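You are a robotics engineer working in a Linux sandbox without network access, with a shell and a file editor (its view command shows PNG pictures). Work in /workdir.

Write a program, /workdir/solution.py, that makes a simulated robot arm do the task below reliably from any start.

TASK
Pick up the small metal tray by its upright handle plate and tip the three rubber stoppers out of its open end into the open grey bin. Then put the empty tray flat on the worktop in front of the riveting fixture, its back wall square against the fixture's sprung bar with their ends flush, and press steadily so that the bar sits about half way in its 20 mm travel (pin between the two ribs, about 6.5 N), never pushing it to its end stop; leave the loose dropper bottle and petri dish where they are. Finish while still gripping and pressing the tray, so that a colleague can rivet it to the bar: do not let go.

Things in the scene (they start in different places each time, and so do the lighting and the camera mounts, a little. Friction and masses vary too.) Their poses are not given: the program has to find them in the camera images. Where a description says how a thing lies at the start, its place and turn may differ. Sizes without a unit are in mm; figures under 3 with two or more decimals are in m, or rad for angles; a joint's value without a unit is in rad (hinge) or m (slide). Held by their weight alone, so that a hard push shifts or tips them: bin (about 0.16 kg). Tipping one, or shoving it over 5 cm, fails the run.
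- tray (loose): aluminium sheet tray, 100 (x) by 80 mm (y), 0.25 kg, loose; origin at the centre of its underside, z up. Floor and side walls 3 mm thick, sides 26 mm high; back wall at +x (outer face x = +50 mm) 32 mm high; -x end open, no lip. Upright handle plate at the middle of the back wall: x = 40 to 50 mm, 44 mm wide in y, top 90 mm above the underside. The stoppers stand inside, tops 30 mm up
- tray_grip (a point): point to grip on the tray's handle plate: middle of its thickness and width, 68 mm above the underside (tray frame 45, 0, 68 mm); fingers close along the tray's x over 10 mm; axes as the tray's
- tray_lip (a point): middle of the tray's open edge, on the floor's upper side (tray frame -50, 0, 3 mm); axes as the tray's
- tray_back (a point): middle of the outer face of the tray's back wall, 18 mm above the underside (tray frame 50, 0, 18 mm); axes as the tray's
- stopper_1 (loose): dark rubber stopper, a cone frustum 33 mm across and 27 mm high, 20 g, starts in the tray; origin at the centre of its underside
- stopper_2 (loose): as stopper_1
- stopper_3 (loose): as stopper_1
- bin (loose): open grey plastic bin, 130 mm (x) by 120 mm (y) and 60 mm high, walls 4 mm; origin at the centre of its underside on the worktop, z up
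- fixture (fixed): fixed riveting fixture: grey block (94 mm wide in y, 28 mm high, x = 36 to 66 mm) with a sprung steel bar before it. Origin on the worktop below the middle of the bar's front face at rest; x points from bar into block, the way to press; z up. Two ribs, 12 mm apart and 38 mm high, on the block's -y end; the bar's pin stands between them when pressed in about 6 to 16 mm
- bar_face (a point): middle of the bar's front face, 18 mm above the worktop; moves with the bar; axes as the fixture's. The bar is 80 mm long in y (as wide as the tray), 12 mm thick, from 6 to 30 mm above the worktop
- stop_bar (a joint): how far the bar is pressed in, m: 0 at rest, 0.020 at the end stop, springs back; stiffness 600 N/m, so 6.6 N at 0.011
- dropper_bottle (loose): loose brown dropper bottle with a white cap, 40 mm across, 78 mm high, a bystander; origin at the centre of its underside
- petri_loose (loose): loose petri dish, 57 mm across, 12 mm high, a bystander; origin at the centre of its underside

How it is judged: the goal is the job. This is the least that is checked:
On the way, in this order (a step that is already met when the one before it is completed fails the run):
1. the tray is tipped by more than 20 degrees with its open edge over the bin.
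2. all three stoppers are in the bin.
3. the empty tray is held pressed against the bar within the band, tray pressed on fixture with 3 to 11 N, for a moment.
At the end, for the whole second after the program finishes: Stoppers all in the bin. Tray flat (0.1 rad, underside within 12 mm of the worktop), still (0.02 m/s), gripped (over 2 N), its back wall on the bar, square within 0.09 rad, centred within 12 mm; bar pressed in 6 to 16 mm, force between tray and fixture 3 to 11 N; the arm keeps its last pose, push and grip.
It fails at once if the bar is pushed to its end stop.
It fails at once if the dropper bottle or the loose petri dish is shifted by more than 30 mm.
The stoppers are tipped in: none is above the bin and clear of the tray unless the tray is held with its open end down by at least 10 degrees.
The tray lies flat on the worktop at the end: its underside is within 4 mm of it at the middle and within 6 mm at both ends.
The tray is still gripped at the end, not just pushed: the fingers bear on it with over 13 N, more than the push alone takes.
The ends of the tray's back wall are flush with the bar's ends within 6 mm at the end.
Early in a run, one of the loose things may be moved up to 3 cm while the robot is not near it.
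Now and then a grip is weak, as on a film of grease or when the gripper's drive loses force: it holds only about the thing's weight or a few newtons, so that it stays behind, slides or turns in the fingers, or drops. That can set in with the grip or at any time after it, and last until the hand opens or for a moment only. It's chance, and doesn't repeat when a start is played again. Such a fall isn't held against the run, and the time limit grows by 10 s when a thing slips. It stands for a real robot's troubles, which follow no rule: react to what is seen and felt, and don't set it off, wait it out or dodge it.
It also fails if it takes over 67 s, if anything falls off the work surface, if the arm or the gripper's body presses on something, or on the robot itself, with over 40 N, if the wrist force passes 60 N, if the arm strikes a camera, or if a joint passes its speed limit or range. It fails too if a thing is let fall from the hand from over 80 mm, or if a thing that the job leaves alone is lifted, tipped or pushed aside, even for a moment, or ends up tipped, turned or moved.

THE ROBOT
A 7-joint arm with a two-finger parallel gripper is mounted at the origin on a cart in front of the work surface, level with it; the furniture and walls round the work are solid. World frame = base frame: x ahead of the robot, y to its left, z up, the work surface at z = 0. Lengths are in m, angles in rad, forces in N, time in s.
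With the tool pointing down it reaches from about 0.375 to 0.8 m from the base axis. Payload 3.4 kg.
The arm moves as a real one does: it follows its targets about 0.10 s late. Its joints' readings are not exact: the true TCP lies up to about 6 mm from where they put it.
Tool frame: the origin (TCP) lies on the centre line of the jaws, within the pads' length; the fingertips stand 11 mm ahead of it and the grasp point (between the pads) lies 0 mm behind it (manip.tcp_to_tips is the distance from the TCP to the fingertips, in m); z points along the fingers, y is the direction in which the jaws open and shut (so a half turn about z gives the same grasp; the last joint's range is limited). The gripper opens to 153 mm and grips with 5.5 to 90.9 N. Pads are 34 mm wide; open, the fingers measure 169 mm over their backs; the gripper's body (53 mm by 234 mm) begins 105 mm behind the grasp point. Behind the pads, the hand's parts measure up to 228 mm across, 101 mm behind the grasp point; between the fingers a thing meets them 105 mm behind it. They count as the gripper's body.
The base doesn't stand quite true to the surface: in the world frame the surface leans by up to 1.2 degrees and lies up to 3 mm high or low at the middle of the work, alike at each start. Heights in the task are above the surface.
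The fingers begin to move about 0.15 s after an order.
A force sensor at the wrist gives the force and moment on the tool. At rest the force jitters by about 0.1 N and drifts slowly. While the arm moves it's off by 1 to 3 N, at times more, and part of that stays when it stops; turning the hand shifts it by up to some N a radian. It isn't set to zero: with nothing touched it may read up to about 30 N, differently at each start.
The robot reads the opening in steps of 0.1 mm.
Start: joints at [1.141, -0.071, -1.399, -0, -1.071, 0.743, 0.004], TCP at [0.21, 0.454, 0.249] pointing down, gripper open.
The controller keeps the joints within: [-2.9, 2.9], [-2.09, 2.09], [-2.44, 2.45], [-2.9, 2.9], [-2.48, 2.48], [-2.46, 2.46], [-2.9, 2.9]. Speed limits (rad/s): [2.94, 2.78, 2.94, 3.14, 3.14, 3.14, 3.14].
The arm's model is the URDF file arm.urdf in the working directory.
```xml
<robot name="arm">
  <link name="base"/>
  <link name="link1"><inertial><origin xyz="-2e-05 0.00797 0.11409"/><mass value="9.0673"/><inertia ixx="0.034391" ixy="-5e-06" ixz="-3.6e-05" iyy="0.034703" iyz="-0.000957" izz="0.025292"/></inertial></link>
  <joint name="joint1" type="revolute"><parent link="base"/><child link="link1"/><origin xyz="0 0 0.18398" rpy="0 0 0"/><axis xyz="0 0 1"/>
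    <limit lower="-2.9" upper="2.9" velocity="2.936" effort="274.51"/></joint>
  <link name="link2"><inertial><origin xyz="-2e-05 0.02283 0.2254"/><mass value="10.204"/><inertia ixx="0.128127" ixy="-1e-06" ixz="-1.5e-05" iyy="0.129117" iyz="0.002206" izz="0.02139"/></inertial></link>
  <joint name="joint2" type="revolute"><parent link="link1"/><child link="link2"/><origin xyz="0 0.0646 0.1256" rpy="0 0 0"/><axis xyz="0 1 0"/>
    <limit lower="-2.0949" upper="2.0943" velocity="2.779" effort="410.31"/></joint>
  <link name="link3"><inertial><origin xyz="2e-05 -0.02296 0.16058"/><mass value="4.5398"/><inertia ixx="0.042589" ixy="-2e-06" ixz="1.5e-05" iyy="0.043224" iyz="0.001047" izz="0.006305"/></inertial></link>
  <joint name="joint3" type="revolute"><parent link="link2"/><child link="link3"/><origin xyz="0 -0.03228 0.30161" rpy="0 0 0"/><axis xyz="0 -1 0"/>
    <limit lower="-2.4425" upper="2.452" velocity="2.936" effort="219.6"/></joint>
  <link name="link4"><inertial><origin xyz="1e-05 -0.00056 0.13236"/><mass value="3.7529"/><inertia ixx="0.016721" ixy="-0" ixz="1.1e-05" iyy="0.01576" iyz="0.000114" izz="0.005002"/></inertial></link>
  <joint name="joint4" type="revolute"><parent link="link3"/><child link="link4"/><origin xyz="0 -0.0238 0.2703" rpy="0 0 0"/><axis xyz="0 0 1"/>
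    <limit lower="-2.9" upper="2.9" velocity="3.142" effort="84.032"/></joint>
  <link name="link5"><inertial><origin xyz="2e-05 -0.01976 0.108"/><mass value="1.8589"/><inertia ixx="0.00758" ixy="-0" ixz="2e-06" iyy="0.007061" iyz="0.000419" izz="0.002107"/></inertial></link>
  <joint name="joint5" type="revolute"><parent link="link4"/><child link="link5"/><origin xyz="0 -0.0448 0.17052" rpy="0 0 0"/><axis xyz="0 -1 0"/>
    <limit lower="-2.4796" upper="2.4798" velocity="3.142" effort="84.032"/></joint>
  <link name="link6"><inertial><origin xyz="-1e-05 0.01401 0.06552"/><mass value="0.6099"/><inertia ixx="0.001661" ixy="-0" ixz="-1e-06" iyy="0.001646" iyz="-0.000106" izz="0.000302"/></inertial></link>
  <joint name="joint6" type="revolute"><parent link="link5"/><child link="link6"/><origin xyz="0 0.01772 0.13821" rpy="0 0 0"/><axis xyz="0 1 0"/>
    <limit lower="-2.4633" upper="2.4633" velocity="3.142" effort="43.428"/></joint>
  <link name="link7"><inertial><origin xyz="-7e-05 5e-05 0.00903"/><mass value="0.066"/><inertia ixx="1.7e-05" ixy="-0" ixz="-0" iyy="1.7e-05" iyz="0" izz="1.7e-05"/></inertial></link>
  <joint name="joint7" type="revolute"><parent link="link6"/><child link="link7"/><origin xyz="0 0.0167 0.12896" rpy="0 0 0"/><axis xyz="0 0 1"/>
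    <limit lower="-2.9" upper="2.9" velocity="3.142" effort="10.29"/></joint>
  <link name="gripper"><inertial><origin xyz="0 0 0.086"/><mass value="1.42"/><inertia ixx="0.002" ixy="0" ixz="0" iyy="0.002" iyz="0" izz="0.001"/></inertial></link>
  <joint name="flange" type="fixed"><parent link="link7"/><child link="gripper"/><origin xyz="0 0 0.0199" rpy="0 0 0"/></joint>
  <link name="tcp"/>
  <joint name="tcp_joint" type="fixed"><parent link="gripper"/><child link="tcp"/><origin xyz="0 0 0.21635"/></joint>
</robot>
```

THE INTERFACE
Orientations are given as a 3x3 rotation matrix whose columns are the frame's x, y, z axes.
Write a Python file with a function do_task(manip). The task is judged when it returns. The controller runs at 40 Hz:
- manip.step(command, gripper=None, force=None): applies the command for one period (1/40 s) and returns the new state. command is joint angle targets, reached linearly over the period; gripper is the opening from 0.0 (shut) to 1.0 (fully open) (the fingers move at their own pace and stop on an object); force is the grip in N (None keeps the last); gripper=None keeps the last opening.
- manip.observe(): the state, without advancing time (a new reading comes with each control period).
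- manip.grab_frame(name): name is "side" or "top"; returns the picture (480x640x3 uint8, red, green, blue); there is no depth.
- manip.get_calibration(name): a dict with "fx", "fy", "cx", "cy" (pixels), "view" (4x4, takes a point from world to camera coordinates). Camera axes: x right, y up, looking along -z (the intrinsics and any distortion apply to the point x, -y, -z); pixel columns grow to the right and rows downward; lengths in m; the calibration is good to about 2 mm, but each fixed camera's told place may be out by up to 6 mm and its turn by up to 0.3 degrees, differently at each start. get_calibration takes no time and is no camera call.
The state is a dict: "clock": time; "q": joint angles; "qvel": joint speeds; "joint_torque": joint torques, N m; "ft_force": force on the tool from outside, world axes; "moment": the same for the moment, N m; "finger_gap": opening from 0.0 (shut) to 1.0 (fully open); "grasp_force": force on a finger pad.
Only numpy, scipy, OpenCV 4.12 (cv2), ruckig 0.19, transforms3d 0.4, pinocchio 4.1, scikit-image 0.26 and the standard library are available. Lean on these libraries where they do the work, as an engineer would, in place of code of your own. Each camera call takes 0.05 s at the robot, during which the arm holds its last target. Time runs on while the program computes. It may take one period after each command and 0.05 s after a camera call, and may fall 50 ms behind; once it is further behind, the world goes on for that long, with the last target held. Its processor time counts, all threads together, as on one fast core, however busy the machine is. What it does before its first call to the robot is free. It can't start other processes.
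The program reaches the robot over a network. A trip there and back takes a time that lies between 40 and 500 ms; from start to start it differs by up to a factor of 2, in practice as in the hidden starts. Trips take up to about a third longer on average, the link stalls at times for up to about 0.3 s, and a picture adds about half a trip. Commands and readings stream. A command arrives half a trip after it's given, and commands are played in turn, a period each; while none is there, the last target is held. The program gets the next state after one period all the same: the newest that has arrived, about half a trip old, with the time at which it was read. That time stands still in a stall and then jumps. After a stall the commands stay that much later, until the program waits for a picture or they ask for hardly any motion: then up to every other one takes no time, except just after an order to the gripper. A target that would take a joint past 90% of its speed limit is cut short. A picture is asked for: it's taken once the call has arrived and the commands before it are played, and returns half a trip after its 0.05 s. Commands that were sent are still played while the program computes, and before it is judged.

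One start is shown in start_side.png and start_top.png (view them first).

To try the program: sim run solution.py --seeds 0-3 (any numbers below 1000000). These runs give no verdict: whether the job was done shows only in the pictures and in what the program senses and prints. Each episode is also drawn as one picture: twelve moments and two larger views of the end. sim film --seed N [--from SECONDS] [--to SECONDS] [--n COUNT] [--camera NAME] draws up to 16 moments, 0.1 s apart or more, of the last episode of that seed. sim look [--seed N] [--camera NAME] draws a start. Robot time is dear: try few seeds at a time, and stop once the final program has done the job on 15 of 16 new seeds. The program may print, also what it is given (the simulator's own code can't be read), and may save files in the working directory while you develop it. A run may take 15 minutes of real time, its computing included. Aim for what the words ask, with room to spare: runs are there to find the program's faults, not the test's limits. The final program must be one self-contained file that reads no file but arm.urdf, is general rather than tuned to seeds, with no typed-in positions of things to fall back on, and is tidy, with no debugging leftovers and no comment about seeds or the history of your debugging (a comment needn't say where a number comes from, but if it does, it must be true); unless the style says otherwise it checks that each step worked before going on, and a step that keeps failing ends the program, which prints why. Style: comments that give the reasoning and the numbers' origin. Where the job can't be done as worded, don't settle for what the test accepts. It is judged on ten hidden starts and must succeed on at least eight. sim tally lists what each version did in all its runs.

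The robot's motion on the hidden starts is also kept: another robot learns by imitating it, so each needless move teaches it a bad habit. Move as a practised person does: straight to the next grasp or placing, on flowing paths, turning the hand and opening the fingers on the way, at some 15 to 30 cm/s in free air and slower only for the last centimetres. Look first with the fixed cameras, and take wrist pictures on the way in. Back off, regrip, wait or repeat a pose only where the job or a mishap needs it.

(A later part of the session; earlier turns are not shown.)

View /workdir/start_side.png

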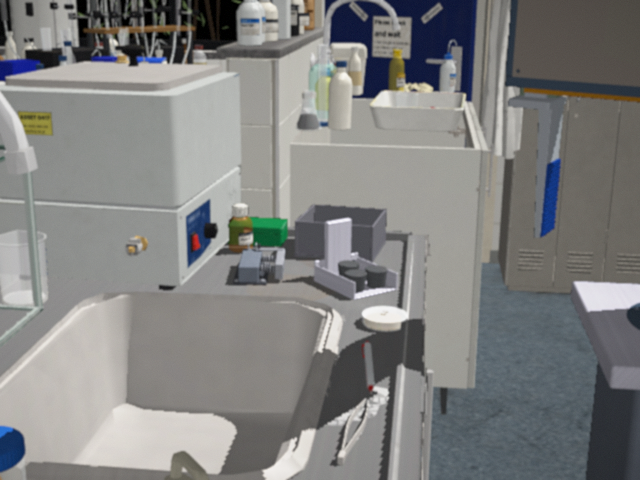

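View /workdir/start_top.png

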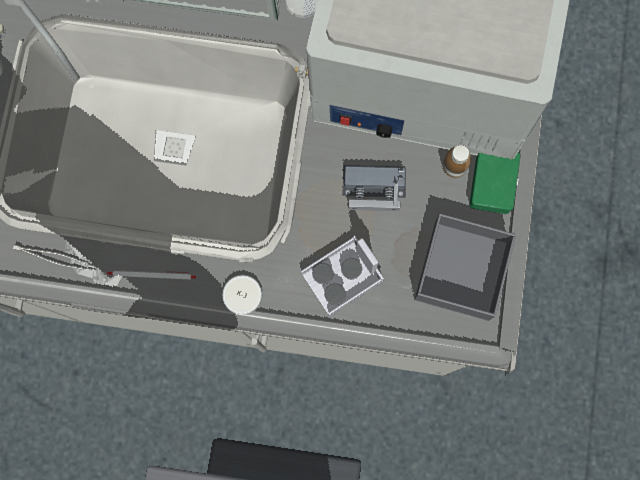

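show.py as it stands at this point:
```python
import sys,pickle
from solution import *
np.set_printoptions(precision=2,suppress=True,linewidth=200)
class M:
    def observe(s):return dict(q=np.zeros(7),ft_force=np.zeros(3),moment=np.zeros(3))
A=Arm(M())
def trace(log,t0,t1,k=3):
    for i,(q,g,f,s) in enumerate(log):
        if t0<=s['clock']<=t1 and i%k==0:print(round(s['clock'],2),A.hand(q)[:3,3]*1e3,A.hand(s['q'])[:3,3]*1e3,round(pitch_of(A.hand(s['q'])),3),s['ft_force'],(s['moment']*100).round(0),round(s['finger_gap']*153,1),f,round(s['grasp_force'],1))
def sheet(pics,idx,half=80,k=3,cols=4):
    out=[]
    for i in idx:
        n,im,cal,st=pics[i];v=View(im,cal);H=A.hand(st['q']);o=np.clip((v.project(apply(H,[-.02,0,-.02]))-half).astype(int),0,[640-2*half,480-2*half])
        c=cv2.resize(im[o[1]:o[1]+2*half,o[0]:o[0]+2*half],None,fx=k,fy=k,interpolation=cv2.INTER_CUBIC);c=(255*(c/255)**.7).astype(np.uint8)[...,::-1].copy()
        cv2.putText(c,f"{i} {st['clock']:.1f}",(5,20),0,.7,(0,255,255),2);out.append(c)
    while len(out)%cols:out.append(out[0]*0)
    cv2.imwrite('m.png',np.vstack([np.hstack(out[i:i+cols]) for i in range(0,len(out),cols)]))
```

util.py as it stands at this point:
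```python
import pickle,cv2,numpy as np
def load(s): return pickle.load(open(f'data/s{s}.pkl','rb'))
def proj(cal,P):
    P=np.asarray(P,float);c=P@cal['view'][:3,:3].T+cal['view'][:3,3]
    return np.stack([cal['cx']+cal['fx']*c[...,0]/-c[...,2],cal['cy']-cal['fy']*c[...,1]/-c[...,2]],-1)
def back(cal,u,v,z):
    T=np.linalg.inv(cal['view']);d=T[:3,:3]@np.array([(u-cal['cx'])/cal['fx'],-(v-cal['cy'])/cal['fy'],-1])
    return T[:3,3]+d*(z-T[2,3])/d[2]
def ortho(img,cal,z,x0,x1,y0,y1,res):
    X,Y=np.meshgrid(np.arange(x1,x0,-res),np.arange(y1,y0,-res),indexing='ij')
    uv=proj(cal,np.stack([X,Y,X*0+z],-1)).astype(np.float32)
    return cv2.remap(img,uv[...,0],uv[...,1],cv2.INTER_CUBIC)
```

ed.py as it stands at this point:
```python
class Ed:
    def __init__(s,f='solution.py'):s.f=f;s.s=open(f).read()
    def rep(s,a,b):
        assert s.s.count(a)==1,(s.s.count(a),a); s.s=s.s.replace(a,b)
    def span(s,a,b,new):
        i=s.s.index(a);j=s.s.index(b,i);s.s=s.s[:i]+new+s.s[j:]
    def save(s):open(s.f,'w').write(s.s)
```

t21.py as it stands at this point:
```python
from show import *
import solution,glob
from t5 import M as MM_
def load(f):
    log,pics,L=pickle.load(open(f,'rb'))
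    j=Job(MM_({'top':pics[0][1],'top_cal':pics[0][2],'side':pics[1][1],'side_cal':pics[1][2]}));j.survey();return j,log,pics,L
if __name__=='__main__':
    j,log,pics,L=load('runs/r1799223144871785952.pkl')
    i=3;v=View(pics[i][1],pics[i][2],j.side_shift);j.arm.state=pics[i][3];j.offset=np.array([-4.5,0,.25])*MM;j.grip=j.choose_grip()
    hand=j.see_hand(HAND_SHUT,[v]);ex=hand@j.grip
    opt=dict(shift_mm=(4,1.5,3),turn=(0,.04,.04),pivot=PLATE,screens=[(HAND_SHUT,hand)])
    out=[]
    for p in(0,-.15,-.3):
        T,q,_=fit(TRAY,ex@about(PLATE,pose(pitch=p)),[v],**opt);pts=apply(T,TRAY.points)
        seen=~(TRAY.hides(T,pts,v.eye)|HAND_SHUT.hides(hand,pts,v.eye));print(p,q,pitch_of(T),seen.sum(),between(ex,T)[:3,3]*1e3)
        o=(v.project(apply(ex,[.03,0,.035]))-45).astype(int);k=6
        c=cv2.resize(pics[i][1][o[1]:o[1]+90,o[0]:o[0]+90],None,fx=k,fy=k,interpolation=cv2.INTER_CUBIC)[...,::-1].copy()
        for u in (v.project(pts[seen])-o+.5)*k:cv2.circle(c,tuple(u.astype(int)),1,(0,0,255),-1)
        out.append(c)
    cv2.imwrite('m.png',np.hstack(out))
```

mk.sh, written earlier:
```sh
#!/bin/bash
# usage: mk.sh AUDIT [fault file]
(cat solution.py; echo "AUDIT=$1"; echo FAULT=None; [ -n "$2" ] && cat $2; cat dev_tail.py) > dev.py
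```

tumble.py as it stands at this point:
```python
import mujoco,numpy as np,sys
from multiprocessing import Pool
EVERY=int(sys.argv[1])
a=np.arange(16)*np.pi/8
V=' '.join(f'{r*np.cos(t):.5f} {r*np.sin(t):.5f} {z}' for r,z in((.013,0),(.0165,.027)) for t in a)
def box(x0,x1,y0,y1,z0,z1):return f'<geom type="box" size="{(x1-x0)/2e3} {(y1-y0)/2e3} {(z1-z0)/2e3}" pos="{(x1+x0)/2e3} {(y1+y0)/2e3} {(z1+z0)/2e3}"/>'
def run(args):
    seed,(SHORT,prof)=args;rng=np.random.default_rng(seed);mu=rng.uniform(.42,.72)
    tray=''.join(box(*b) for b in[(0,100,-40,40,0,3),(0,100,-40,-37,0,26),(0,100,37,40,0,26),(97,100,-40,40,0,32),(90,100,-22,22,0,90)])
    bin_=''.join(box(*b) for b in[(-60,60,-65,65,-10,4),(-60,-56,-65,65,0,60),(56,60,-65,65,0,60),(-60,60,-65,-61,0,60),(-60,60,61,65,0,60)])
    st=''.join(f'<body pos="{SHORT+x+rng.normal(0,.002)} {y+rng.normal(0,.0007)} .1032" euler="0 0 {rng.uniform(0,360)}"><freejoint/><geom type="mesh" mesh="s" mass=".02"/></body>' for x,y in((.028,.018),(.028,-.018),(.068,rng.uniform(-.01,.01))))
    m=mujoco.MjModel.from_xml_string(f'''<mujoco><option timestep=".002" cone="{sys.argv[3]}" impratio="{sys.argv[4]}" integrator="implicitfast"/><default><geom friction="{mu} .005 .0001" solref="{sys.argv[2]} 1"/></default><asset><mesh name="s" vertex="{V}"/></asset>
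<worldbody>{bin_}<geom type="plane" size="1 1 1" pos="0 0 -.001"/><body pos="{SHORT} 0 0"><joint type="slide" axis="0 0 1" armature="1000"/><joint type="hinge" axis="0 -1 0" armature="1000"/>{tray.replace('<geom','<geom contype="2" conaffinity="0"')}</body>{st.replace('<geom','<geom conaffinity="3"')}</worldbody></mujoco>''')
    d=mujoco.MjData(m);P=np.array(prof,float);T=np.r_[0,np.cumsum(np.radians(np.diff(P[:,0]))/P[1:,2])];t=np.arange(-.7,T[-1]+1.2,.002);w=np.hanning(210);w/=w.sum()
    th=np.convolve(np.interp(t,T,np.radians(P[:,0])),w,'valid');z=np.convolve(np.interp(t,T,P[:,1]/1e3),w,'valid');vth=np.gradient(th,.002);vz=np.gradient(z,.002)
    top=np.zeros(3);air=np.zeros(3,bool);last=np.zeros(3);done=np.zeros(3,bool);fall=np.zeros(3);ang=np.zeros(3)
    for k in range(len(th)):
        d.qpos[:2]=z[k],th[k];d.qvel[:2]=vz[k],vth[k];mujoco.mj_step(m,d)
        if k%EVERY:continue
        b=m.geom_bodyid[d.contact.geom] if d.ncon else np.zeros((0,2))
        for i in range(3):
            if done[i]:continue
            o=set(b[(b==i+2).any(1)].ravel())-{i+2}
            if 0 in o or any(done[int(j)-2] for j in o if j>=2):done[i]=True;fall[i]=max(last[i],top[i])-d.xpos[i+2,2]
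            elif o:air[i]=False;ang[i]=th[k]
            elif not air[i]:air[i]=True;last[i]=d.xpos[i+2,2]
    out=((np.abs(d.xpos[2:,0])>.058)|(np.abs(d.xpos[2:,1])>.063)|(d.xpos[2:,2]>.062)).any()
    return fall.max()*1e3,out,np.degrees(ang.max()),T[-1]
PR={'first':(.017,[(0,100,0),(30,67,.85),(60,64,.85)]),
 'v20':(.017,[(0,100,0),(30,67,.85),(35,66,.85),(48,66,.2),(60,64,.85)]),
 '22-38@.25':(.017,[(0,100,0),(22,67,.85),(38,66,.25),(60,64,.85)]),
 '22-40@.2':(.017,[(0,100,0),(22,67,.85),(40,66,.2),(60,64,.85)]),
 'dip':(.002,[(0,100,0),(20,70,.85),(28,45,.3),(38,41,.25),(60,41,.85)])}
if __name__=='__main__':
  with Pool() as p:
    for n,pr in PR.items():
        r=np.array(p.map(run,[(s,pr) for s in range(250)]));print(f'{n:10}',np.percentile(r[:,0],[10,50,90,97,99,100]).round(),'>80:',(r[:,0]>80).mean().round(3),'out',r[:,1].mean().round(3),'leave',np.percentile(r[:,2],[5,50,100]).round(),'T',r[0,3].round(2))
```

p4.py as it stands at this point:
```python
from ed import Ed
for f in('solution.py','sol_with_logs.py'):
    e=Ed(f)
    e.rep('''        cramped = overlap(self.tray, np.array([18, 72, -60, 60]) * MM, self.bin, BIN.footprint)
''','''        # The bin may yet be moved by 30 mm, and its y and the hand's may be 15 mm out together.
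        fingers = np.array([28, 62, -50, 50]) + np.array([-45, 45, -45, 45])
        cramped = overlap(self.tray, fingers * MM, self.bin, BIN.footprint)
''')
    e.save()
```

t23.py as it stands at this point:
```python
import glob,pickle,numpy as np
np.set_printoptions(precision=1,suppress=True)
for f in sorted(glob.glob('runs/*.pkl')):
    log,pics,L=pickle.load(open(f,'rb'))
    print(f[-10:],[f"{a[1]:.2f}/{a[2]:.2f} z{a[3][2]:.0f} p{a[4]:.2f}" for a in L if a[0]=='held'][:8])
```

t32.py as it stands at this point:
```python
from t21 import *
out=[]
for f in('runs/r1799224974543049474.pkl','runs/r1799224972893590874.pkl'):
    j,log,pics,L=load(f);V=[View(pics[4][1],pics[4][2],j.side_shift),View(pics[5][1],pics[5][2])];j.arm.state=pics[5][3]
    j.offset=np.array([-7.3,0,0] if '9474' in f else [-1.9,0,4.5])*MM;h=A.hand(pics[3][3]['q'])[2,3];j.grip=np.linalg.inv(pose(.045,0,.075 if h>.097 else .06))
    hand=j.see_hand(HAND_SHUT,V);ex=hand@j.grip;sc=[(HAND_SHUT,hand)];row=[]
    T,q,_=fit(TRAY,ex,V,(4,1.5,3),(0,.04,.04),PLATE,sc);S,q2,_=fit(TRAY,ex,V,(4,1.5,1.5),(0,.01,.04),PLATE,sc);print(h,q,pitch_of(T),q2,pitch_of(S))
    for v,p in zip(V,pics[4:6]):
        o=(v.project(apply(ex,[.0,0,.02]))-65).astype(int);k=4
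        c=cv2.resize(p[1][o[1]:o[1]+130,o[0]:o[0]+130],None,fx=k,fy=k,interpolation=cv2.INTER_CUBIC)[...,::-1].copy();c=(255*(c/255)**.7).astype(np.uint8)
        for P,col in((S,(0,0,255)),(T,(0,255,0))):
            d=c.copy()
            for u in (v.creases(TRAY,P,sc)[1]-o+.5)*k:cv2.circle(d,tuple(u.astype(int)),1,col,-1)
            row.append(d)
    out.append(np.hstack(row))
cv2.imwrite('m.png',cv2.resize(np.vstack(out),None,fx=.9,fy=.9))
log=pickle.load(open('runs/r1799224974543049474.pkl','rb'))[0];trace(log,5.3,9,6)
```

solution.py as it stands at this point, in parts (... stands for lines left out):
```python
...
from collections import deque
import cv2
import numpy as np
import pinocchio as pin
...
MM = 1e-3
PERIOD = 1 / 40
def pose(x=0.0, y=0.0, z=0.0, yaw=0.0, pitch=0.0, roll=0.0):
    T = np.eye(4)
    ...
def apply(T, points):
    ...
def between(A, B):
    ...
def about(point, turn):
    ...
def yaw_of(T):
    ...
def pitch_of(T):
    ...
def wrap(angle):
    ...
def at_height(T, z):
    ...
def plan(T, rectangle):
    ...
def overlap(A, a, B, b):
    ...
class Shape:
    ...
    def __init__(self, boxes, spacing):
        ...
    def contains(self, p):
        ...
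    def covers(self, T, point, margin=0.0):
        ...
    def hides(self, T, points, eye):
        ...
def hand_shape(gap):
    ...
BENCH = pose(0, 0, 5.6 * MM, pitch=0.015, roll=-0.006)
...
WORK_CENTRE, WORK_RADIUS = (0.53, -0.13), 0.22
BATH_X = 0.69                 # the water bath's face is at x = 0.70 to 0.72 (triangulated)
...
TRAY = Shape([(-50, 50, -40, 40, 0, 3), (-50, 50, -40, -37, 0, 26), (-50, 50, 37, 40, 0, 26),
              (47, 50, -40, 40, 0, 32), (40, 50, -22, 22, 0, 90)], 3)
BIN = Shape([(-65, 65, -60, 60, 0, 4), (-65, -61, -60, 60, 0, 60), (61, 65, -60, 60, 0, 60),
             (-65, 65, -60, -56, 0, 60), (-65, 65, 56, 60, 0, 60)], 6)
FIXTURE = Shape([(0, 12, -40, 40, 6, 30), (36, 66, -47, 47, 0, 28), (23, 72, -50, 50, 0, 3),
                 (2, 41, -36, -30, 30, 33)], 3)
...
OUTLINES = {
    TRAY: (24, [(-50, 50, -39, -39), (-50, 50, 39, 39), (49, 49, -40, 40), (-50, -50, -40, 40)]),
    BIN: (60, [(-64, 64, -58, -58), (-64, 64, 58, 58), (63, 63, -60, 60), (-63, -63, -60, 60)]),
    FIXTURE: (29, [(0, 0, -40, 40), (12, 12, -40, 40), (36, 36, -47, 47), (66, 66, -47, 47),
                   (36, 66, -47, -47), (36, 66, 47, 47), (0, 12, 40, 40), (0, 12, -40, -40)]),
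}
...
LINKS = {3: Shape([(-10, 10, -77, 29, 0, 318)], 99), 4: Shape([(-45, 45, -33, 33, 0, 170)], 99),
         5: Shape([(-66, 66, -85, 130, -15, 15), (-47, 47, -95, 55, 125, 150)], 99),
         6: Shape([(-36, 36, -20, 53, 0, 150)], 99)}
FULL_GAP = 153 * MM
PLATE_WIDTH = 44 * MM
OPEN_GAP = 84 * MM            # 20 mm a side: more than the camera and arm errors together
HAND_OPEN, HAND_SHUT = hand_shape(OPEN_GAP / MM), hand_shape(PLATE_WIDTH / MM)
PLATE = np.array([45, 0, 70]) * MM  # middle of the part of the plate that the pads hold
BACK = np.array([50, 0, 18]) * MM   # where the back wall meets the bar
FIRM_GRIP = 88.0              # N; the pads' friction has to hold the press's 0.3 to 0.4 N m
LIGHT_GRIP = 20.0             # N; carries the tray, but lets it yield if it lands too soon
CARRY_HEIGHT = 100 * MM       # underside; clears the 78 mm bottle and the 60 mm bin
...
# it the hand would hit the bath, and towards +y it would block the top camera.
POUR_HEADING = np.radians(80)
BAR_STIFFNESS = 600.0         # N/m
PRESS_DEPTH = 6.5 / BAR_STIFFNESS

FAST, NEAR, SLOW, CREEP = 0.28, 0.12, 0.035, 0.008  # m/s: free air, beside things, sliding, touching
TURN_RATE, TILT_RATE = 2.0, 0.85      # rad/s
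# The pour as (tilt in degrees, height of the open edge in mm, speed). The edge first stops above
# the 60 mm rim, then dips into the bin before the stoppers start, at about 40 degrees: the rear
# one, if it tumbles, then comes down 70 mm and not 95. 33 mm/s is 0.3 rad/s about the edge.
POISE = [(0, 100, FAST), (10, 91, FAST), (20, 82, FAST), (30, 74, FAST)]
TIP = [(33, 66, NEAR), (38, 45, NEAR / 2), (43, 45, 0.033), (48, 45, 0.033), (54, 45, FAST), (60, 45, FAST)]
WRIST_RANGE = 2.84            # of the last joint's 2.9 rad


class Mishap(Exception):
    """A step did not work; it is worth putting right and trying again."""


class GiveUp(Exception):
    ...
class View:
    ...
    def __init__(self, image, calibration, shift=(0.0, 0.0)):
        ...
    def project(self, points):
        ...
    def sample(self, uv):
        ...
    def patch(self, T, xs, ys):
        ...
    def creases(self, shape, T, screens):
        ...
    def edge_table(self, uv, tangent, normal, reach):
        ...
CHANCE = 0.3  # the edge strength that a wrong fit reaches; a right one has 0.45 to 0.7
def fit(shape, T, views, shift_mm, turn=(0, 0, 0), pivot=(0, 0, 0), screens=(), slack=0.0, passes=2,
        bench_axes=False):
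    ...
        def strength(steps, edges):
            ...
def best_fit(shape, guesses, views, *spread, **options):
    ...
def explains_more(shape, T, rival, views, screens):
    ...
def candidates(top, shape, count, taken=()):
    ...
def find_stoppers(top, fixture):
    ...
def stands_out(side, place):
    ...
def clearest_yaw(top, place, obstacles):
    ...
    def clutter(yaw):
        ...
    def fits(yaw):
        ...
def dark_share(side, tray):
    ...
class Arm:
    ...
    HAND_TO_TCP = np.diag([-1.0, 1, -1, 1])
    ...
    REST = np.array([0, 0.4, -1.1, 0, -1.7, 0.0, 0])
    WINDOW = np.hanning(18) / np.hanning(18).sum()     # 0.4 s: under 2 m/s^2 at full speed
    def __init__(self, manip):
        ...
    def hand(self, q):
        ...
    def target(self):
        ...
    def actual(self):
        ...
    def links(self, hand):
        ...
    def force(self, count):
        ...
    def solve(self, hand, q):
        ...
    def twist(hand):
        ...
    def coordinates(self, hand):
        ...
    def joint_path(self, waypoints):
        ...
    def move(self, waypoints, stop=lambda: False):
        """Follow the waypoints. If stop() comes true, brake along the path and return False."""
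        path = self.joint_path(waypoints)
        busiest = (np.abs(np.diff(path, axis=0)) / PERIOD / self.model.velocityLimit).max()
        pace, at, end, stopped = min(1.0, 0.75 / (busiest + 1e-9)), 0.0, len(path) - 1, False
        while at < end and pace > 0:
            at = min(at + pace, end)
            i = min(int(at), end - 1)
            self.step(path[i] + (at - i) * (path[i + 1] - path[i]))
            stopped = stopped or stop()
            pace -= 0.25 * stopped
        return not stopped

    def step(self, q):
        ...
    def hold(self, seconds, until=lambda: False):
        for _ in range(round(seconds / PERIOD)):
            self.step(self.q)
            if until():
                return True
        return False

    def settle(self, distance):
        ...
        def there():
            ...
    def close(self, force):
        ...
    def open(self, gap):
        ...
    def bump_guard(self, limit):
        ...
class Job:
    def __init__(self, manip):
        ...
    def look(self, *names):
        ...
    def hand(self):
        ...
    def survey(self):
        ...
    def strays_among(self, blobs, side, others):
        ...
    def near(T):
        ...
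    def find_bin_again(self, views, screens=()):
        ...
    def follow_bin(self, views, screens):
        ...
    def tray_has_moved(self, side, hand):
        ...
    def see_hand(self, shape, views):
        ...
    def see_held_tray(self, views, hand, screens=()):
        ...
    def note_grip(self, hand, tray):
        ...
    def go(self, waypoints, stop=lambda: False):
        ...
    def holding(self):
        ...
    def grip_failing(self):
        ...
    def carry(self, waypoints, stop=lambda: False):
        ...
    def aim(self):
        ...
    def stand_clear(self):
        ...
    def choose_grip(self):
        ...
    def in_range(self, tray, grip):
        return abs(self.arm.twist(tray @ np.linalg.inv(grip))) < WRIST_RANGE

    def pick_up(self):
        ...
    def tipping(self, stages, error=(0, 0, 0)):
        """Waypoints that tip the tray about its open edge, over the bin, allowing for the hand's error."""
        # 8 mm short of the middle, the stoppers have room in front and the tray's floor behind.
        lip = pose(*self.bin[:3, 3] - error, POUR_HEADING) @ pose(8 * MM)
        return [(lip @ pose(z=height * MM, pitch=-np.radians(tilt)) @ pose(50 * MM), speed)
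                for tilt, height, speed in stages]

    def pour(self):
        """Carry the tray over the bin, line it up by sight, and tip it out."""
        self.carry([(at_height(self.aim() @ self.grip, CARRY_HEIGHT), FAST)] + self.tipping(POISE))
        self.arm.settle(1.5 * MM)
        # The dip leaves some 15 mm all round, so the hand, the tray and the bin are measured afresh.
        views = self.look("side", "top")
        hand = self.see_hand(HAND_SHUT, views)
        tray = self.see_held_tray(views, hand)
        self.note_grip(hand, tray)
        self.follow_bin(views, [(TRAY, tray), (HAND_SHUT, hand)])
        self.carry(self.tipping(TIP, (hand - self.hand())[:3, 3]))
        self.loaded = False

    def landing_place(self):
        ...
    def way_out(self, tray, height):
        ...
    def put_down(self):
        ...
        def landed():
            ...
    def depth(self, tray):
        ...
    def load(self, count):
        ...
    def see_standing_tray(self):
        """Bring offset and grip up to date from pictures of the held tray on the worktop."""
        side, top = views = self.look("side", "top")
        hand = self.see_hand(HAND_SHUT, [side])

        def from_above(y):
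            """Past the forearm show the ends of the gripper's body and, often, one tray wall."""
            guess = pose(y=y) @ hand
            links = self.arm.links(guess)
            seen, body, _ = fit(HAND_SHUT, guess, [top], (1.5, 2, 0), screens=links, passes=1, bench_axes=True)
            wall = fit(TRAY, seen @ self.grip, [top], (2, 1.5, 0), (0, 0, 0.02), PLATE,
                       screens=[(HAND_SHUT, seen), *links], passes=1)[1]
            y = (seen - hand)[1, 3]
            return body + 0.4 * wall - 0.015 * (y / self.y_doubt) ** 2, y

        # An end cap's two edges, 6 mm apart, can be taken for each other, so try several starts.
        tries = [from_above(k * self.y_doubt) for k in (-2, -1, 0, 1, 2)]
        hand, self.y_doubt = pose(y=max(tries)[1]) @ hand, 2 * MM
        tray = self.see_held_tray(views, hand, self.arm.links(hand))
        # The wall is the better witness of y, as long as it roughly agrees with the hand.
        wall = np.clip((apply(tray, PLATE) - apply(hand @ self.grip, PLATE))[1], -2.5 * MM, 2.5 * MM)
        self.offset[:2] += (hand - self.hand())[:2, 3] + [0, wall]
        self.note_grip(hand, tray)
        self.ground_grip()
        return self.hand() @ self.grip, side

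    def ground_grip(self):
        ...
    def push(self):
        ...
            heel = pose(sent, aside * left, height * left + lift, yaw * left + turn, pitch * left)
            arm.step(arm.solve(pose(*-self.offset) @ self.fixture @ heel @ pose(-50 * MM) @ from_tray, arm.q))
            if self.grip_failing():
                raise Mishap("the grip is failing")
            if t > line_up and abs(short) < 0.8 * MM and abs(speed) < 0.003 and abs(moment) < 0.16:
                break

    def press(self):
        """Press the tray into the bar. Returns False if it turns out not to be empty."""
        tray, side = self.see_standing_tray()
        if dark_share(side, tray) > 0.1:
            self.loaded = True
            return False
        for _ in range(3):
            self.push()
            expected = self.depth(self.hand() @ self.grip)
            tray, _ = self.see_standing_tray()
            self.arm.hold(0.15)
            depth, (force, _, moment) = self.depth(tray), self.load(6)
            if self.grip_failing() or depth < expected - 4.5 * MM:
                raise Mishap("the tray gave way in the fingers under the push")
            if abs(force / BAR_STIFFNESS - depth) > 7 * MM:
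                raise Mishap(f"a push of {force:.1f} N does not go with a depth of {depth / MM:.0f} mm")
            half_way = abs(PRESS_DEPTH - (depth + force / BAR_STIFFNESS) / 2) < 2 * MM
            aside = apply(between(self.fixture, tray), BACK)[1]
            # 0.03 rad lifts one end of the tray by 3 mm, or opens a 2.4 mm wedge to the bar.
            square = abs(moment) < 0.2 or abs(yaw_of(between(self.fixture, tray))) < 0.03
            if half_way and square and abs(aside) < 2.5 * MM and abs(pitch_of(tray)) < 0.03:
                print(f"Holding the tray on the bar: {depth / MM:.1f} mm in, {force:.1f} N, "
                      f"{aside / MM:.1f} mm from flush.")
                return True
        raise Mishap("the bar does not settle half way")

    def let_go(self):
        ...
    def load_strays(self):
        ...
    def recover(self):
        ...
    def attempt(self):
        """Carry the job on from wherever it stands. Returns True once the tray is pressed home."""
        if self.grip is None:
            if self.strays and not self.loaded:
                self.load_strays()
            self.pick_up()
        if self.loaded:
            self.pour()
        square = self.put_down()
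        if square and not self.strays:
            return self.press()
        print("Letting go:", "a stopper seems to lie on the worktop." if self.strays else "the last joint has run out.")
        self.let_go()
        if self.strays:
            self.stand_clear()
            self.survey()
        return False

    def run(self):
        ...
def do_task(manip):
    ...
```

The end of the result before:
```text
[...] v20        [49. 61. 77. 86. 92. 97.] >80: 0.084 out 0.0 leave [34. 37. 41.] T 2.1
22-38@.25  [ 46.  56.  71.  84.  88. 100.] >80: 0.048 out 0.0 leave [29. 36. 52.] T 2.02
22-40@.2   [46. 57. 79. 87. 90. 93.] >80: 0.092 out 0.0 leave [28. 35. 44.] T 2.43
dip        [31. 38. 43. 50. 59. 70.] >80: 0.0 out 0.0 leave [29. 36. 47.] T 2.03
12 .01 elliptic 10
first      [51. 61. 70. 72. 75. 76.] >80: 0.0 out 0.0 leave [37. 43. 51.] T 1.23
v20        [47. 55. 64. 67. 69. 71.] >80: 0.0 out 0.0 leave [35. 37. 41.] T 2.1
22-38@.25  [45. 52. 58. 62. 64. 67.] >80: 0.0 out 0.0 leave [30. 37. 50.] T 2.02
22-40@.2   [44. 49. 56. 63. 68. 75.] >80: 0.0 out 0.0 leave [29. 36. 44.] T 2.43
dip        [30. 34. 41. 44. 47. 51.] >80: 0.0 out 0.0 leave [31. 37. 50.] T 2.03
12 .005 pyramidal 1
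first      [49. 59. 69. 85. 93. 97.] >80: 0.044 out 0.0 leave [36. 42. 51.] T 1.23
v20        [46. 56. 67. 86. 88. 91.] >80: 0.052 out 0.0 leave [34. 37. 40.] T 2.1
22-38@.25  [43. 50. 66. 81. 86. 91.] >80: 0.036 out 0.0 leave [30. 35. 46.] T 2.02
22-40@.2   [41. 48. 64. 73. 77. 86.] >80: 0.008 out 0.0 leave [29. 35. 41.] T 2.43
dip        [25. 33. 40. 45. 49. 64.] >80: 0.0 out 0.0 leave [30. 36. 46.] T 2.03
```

```bash
cd /workdir && cat > t33.py <<'E'
from show import *
from util import load
d=load(3);top=View(d['top'],d['top_cal']);print(top.eye)
for bx,by in((.43,-.22),(.43,-.31),(.54,-.22),(.54,-.31)):
  B=pose(bx,by);r=[]
  for tilt in(15,20,23,30):
    T=pose(bx,by,.072,POUR_HEADING)@pose(.002)@pose(pitch=-np.radians(tilt))@pose(.05);H=T@pose(.045,0,.06)
    A.q=A.REST.copy();A.q[0]=-.2
    for _ in range(3):
        for k in np.linspace(0,1,30):
            try:A.q=A.solve(pin.exp6(k*pin.log6(H@np.linalg.inv(A.target)).vector).homogeneous@A.target,A.q)
            except GiveUp:pass
    A.state={'q':A.q};sc=[(TRAY,T),(HAND_SHUT,H),*A.links(H)];p,uv,t,l=top.creases(BIN,B,sc)
    r.append(f"{tilt}: bin y-edges {(abs(t[:,1])>.8).sum():3} x-edges {(abs(t[:,0])>.8).sum():3} tray {len(top.creases(TRAY,T,sc[1:])[0]):3}")
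  print(bx,by,' | '.join(r))
E
OMP_NUM_THREADS=1 python t33.py
```

```text
[ 0.29 -0.1   1.38]
0.43 -0.22 15: bin y-edges   0 x-edges   0 tray 112 | 20: bin y-edges  11 x-edges   0 tray 149 | 23: bin y-edges  20 x-edges   7 tray 162 | 30: bin y-edges  21 x-edges  31 tray 202
0.43 -0.31 15: bin y-edges   6 x-edges   0 tray 132 | 20: bin y-edges  20 x-edges   9 tray 165 | 23: bin y-edges  21 x-edges  19 tray 183 | 30: bin y-edges  21 x-edges  44 tray 257
0.54 -0.22 15: bin y-edges   0 x-edges   0 tray  97 | 20: bin y-edges   4 x-edges   0 tray 130 | 23: bin y-edges  22 x-edges   3 tray 154 | 30: bin y-edges  22 x-edges  18 tray 204
0.54 -0.31 15: bin y-edges   3 x-edges   0 tray 127 | 20: bin y-edges  22 x-edges   6 tray 161 | 23: bin y-edges  22 x-edges  13 tray 178 | 30: bin y-edges  24 x-edges  28 tray 251
```

```bash
cd /workdir && python - <<'E'
s=open('tumble.py').read()
s=s.replace('<joint type="slide" axis="0 0 1" armature="1000"/>','<joint type="slide" axis="1 0 0" armature="1000"/><joint type="slide" axis="0 0 1" armature="1000"/>')
s=s.replace("seed,(SHORT,prof)=args;rng=np.random.default_rng(seed)","seed,prof=args;rng=np.random.default_rng(seed);SHORT=prof[0][3]/1e3").replace("uniform(.42,.72)","uniform(.38,1.0)")
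s=s.replace("<worldbody>{bin_}",'<worldbody><frame pos="{ex} {ey} 0" euler="0 0 {ya}">{bin_}</frame>').replace("    tray=''","    ex,ey,ya=rng.uniform(-.008,.008),rng.uniform(-.004,.004),rng.uniform(2,18)\n    tray=''")
s=s.replace("vth=np.gradient","x=np.convolve(np.interp(t,T,P[:,3]/1e3-SHORT),w,'valid');vx=np.gradient(x,.002);vth=np.gradient").replace("d.qpos[:2]=z[k],th[k];d.qvel[:2]=vz[k],vth[k]","d.qpos[:3]=x[k],z[k],th[k];d.qvel[:3]=vx[k],vz[k],vth[k]")
s=s.replace("T=np.r_[0,np.cumsum(np.radians(np.diff(P[:,0]))/P[1:,2])]","T=np.r_[0,np.cumsum(abs(np.radians(np.diff(P[:,0])))/P[1:,2])]")
s=s.replace("out=((np.abs(d.xpos[2:,0])>.058)|(np.abs(d.xpos[2:,1])>.063)|(d.xpos[2:,2]>.062)).any()","L=(d.xipos[2:,0]-ex+1j*(d.xipos[2:,1]-ey))*np.exp(-1j*np.radians(ya));out=((abs(L.real)>.056)|(abs(L.imag)>.061)|(d.xipos[2:,2]>.06)).any()")
s=s[:s.index("PR={")]+'''OUT=lambda s:[(45,72,.85,s),(30,100,.85,s),(0,100,.85,s)]
A=lambda s:[(0,100,0,s),(21,72,.85,s),(21.01,72,.0003,s)]
PR={'v20':[(0,100,0,17),(30,67,.85,17),(35,66,.85,17),(48,66,.2,17),(60,64,.85,17)]+OUT(17),
 'dip':A(-6)+[(24,48,.2,-6),(30,44,.35,0),(38,44,.35,8),(60,43,.85,8)]+OUT(8),
 'dipfast':A(-6)+[(24,48,.2,-6),(30,44,.6,0),(38,44,.6,8),(55,43,.85,12)]+OUT(12),
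 'dipfast2':A(-3)+[(25,48,.25,-3),(31,44,.85,3),(38,44,.85,10),(55,43,.85,14)]+OUT(14)}
'''+s[s.index("if __name__"):].replace('range(250)','range(400)')
open('tumble.py','w').write(s)
E
export OMP_NUM_THREADS=1; for a in "12 .004 elliptic 10" "12 .006 pyramidal 1"; do echo $a; python tumble.py $a; done
```

```text
12 .004 elliptic 10
v20        [ 51.  67.  89.  99. 106. 112.] >80: 0.172 out 0.0 leave [33. 40. 46.] T 3.33
dip        [32. 39. 54. 69. 78. 92.] >80: 0.008 out 0.0 leave [29. 48. 56.] T 3.66
dipfast    [33. 41. 57. 77. 83. 88.] >80: 0.022 out 0.0 leave [30. 48. 52.] T 3.16
dipfast2   [34. 42. 64. 77. 83. 91.] >80: 0.02 out 0.0 leave [32. 48. 52.] T 3.04
12 .006 pyramidal 1
v20        [45. 55. 74. 79. 89. 98.] >80: 0.025 out 0.0 leave [34. 40. 46.] T 3.33
dip        [29. 36. 42. 46. 55. 75.] >80: 0.0 out 0.0 leave [30. 45. 55.] T 3.66
dipfast    [32. 38. 44. 55. 70. 81.] >80: 0.002 out 0.0 leave [32. 47. 52.] T 3.16
dipfast2   [34. 39. 46. 63. 79. 95.] >80: 0.01 out 0.0 leave [33. 47. 52.] T 3.04
```

```bash
cd /workdir && cat > p6.py <<'E'
from ed import Ed
for f in('solution.py','sol_with_logs.py'):
    e=Ed(f)
    e.span('''# The pour as (tilt''','''WRIST_RANGE''','''# The pour: tilt in degrees, the open edge's height and its distance short of the bin's middle in
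# mm, and speed. The stoppers slide at about 30 degrees. Before that the edge dips below the 60 mm
# rim, so that the rear one comes down about 70 mm in all, slide included. At first the edge is
# past the middle to keep the floor off the near rim; it draws back to make room for the stoppers.
POISE = [(0, 100, -6, FAST), (10, 87, -6, FAST), (21, 72, -6, FAST)]
TIP = [(24, 48, -6, NEAR), (30, 44, 0, 0.03), (38, 44, 8, 0.03), (46, 44, 8, FAST), (55, 44, 8, FAST)]
''')
    e.span('''        # 8 mm short of the middle''','''    def pour''','''        middle = pose(*self.bin[:3, 3] - error, POUR_HEADING)
        return [(middle @ pose(short * MM, 0, height * MM, pitch=-np.radians(tilt)) @ pose(50 * MM), speed)
                for tilt, height, short, speed in stages]

''')
    e.rep('''        tray = self.see_held_tray(views, hand)
        self.note_grip(hand, tray)
        self.follow_bin(views, [(TRAY, tray), (HAND_SHUT, hand)])
''','''        links = self.arm.links(hand)
        tray = self.see_held_tray(views, hand, links)
        self.note_grip(hand, tray)
        self.follow_bin(views, [(TRAY, tray), (HAND_SHUT, hand), *links])
''')
    e.rep('''        return self.hand() @ self.grip, side
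''','''        return self.hand() @ self.grip, views
''')
    e.rep('''        tray, side = self.see_standing_tray()
''','''        tray, (side, top) = self.see_standing_tray()
''')
    e.rep('''            return False
        for _ in range(3):
            self.push()''','''            return False
        self.check_for_misses(side, top, tray)
        for _ in range(3):
            self.push()''')
    e.rep('''    def press(self):''','''    def check_for_misses(self, side, top, tray):
        """Look for a stopper beside the bin. It has to score well: the arm's shadows reach 0.8."""
        arm = [(HAND_SHUT, self.hand()), *self.arm.links(self.hand())]
        blobs = [(score, place) for score, place in find_stoppers(top, self.fixture)
                 if score > 0.83 and not any(shape.hides(T, place[None], top.eye)[0] for shape, T in arm)]
        self.strays = self.strays_among(blobs, side, [(TRAY, tray)])
        if self.strays:
            raise Mishap("a stopper seems to have missed the bin")

    def press(self):''')
    e.rep('"a stopper seems to lie on the worktop."','"a stopper has to be fetched."')
    e.save()
E
python p6.py; cat > t34.py <<'E'
from t21 import *
n=0
for f in sorted(glob.glob('runs/*.pkl')):
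    j,log,pics,L=load(f);r=[]
    for i in range(2,len(pics)-1):
        st=pics[i+1][3];H=A.hand(st['q'])
        if pics[i][0]=='side' and pics[i+1][0]=='top' and st['clock']-pics[i][3]['clock']<.3 and H[2,3]<.085:
            side,top=View(pics[i][1],pics[i][2],j.side_shift),View(pics[i+1][1],pics[i+1][2]);j.arm.state=st;j.find_bin_again([top],j.arm.links(j.hand()));T=at_height(H@pose(-.045),0);n+=1
            out=[(round(s,2),p[:2].round(2).tolist()) for s,p in find_stoppers(top,j.fixture) if not BIN.covers(j.bin,p,.008) and s>.74]
            try:j.check_for_misses(side,top,T);r+=out[:1]
            except Mishap:r.append(('MISS',j.strays,out))
    print(f[-10:],r)
print(n)
E
OMP_NUM_THREADS=1 python t34.py; OMP_NUM_THREADS=1 python kt.py | tail -3; LIMIT=12 ./mk.sh 0; sim run dev.py --seeds 304,25,509 | grep -v 'stray?\|survey\|stoppers\|moved'; sim tally | tail -2
```

```text
924243.pkl []
470208.pkl []
296968.pkl []
861366.pkl []
853951.pkl []
321058.pkl []
987682.pkl [(0.82, [0.63, 0.03]), (0.8, [0.65, 0.03]), (0.79, [0.65, 0.03])]
835784.pkl []
362648.pkl []
091189.pkl []
105586.pkl []
335480.pkl []
701049.pkl []
862199.pkl []
519197.pkl []
217781.pkl []
554552.pkl []
889197.pkl []
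785952.pkl []
884568.pkl [(0.8, [0.63, 0.09]), (0.8, [0.63, 0.09])]
277421.pkl [(0.78, [0.6, 0.05]), (0.77, [0.62, 0.05]), (0.77, [0.61, 0.05])]
862446.pkl []
120131.pkl [(0.79, [0.55, -0.02]), (0.76, [0.58, -0.03]), (0.77, [0.58, -0.03])]
417717.pkl [(0.78, [0.64, 0.05])]
540662.pkl []
590874.pkl []
049474.pkl []
35
0 bath -0.01882001663983346 [-0.8  -0.26 -1.66 -0.01 -1.91 -0.29 -2.81] [ 1.14  0.72 -0.63  0.35 -1.07  0.74  2.83] [-0.14  0.51 -1.09 -0.01 -1.6  -0.04  0.06] [0.05 0.05 0.07 0.   0.03 0.04 0.73] 8.978666666666667 10.25
seed 304: ran (13.38 s, 0.74 s of it while the program computed)
  peaks (forces smoothed over 0.04 s; joint_speed as a share of its limit): {'wrist_N': 11.39, 'joint_speed': 0.74}
  printed:
     3.65 hand 0.53 [-2.212  0.     4.762] [-2.212  0.     4.762]
     3.65 bin 0.521 [ 0.542 -0.262] -0.135
     5.68 hand 0.541 [ 0.943  0.    -5.721] [-1.268  0.    -0.959]
     5.68 held 0.49 0.355 [ 2.366 -0.128  2.041] 0.023 0.02 yaw 0.093
     5.68 bin 0.527 [ 0.541 -0.268] -0.143
     8.02 hand 0.464 [ 0.607  6.65  -7.463] [-1.605  6.65  -2.701]
     8.02 held 0.525 0.523 [0.344 1.647 1.315] -0.095 -0.461 yaw 0.01
    Trying again: the tray has slipped in the fingers.
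    Stopping dev time limit
    12.02 finished False
    runs/r1799225271799494568.pkl
seed 25: ran (13.35 s, 1.0 s of it while the program computed)
  peaks (forces smoothed over 0.04 s; joint_speed as a share of its limit): {'wrist_N': 5.04, 'joint_speed': 0.64}
  printed:
     3.46 hand 0.515 [-7.313  0.    -0.036] [-7.313  0.    -0.036]
     3.46 bin 0.498 [ 0.466 -0.217] -3.046
     5.42 hand 0.544 [0.838 0.    1.528] [-6.475  0.     1.493]
     5.42 held 0.488 0.419 [ 0.198 -0.357  0.244] -0.001 -0.001 yaw -0.009
     5.42 bin 0.511 [ 0.481 -0.223] -3.022
     8.65 hand 0.468 [0.599 0.207 0.583] [-6.714  0.207  0.547]
     8.65 held 0.584 0.578 [ 1.575  1.585 -0.491] -0.003 -0.368 yaw -0.004
     8.65 bin 0.482 [ 0.481 -0.228] -3.057
    10.78 hand 0.494 [ 1.825 -1.493  0.26 ] [-5.488 -1.493  0.224]
    10.78 held 0.562 0.526 [0.336 1.364 1.011] 0.02 -0.939 yaw -0.001
    10.78 POST bin err [ 0.131 -0.148] lip from centre [ 1.05   4.386 45.493]
    Stopping dev time limit
    12.01 finished False
    runs/r1799225272745936105.pkl
seed 509: ran (13.37 s, 0.92 s of it while the program computed)
  peaks (forces smoothed over 0.04 s; joint_speed as a share of its limit): {'wrist_N': 6.24, 'joint_speed': 0.7}
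  printed:
     3.27 hand 0.484 [-8.556  0.     1.146] [-8.556  0.     1.146]
     3.27 bin 0.568 [ 0.52  -0.268] 3.054
     5.46 hand 0.501 [-0.358  0.     0.337] [-8.914  0.     1.483]
     5.46 held 0.555 0.449 [-2.813  0.957  1.474] -0.009 -0.013 yaw 0.049
     5.46 bin 0.59 [ 0.515 -0.296] 3.047
     7.78 hand 0.466 [-1.681  2.671  1.068] [-10.237   2.671   2.214]
     7.78 held 0.509 0.517 [-0.752  0.31   1.407] -0.011 -0.376 yaw 0.032
     7.78 bin 0.423 [ 0.515 -0.299] 3.043
     9.86 hand 0.487 [-1.008  0.618 -0.336] [-9.564  0.618  0.811]
     9.86 held 0.609 0.565 [1.895 0.766 2.717] 0.016 -0.943 yaw -0.0
     9.86 POST bin err [0.566 0.682] lip from centre [ 0.865  2.704 46.823]
    Stopping dev time limit
    12.03 finished False
    runs/r1799225273159466561.pkl
seed 25 drawn, picture: /workdir/pics/film_106_25.png
seed 304 drawn, picture: /workdir/pics/film_106_304.png
seed 509 drawn, picture: /workdir/pics/film_106_509.png
3 run
version 22, dev.py: 3 runs, on seeds 25,304,509; peak wrist force 11 N, highest fall 30 mm, largest shift of a thing to be left alone 0 mm
The program as it stands hasn't run.
```

```bash
cd /workdir && cat > t35.py <<'E'
from t21 import *
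import time
out=[]
for f in('runs/r1799225271799494568.pkl','runs/r1799225272745936105.pkl','runs/r1799225273159466561.pkl','runs/r1799224974543049474.pkl','runs/r1799224972893590874.pkl'):
    j,log,pics,L=load(f);V=[View(pics[4][1],pics[4][2],j.side_shift),View(pics[5][1],pics[5][2])];j.arm.state=pics[5][3]
    j.offset=[a for a in L if a[0]=='hand'][0][3]*MM;h=A.hand(pics[3][3]['q'])[2,3];j.grip=np.linalg.inv(pose(.045,0,.075 if h>.097 else .06))
    hand=j.see_hand(HAND_SHUT,V);ex=hand@j.grip;sc=[(HAND_SHUT,hand),*j.arm.links(hand)];r=[]
    for y in(-.12,0,.12):
        t=time.time();T,q,_=fit(TRAY,ex@about(PLATE,pose(yaw=y)),V,(4,1.5,3),(0,.04,.04),PLATE,sc);c=between(ex,T);r.append(f"q{q:.2f} yaw{yaw_of(c):6.3f} p{pitch_of(c):6.3f} {time.time()-t:.3f}s")
    print(f[-10:],' | '.join(r))
    if '4568' in f:
      for y in(0,.12):
        T=fit(TRAY,ex@about(PLATE,pose(yaw=y)),V,(4,1.5,3),(0,.04,.04),PLATE,sc)[0]
        for v,p in zip(V,pics[4:6]):
            o=(v.project(apply(ex,[.0,0,.02]))-55).astype(int);k=4
            c=cv2.resize(p[1][o[1]:o[1]+110,o[0]:o[0]+110],None,fx=k,fy=k,interpolation=cv2.INTER_CUBIC)[...,::-1].copy();c=(255*(c/255)**.7).astype(np.uint8)
            for u in (v.creases(TRAY,T,sc)[1]-o+.5)*k:cv2.circle(c,tuple(u.astype(int)),1,(0,0,255),-1)
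            out.append(c)
cv2.imwrite('m.png',np.hstack(out))
E
OMP_NUM_THREADS=1 python t35.py
```

View /workdir/m.png

```text
494568.pkl q0.52 yaw 0.006 p-0.094 0.015s | q0.53 yaw 0.010 p-0.095 0.014s | q0.52 yaw 0.016 p-0.099 0.013s
936105.pkl q0.57 yaw-0.012 p-0.002 0.015s | q0.58 yaw-0.004 p-0.003 0.014s | q0.58 yaw 0.001 p-0.000 0.014s
466561.pkl q0.48 yaw 0.030 p-0.015 0.014s | q0.51 yaw 0.032 p-0.011 0.014s | q0.54 yaw 0.037 p-0.027 0.013s
049474.pkl q0.58 yaw 0.017 p-0.115 0.015s | q0.57 yaw 0.018 p-0.105 0.015s | q0.58 yaw 0.017 p-0.112 0.016s
590874.pkl q0.42 yaw 0.087 p-0.003 0.015s | q0.54 yaw 0.143 p-0.013 0.015s | q0.54 yaw 0.144 p-0.014 0.016s
```

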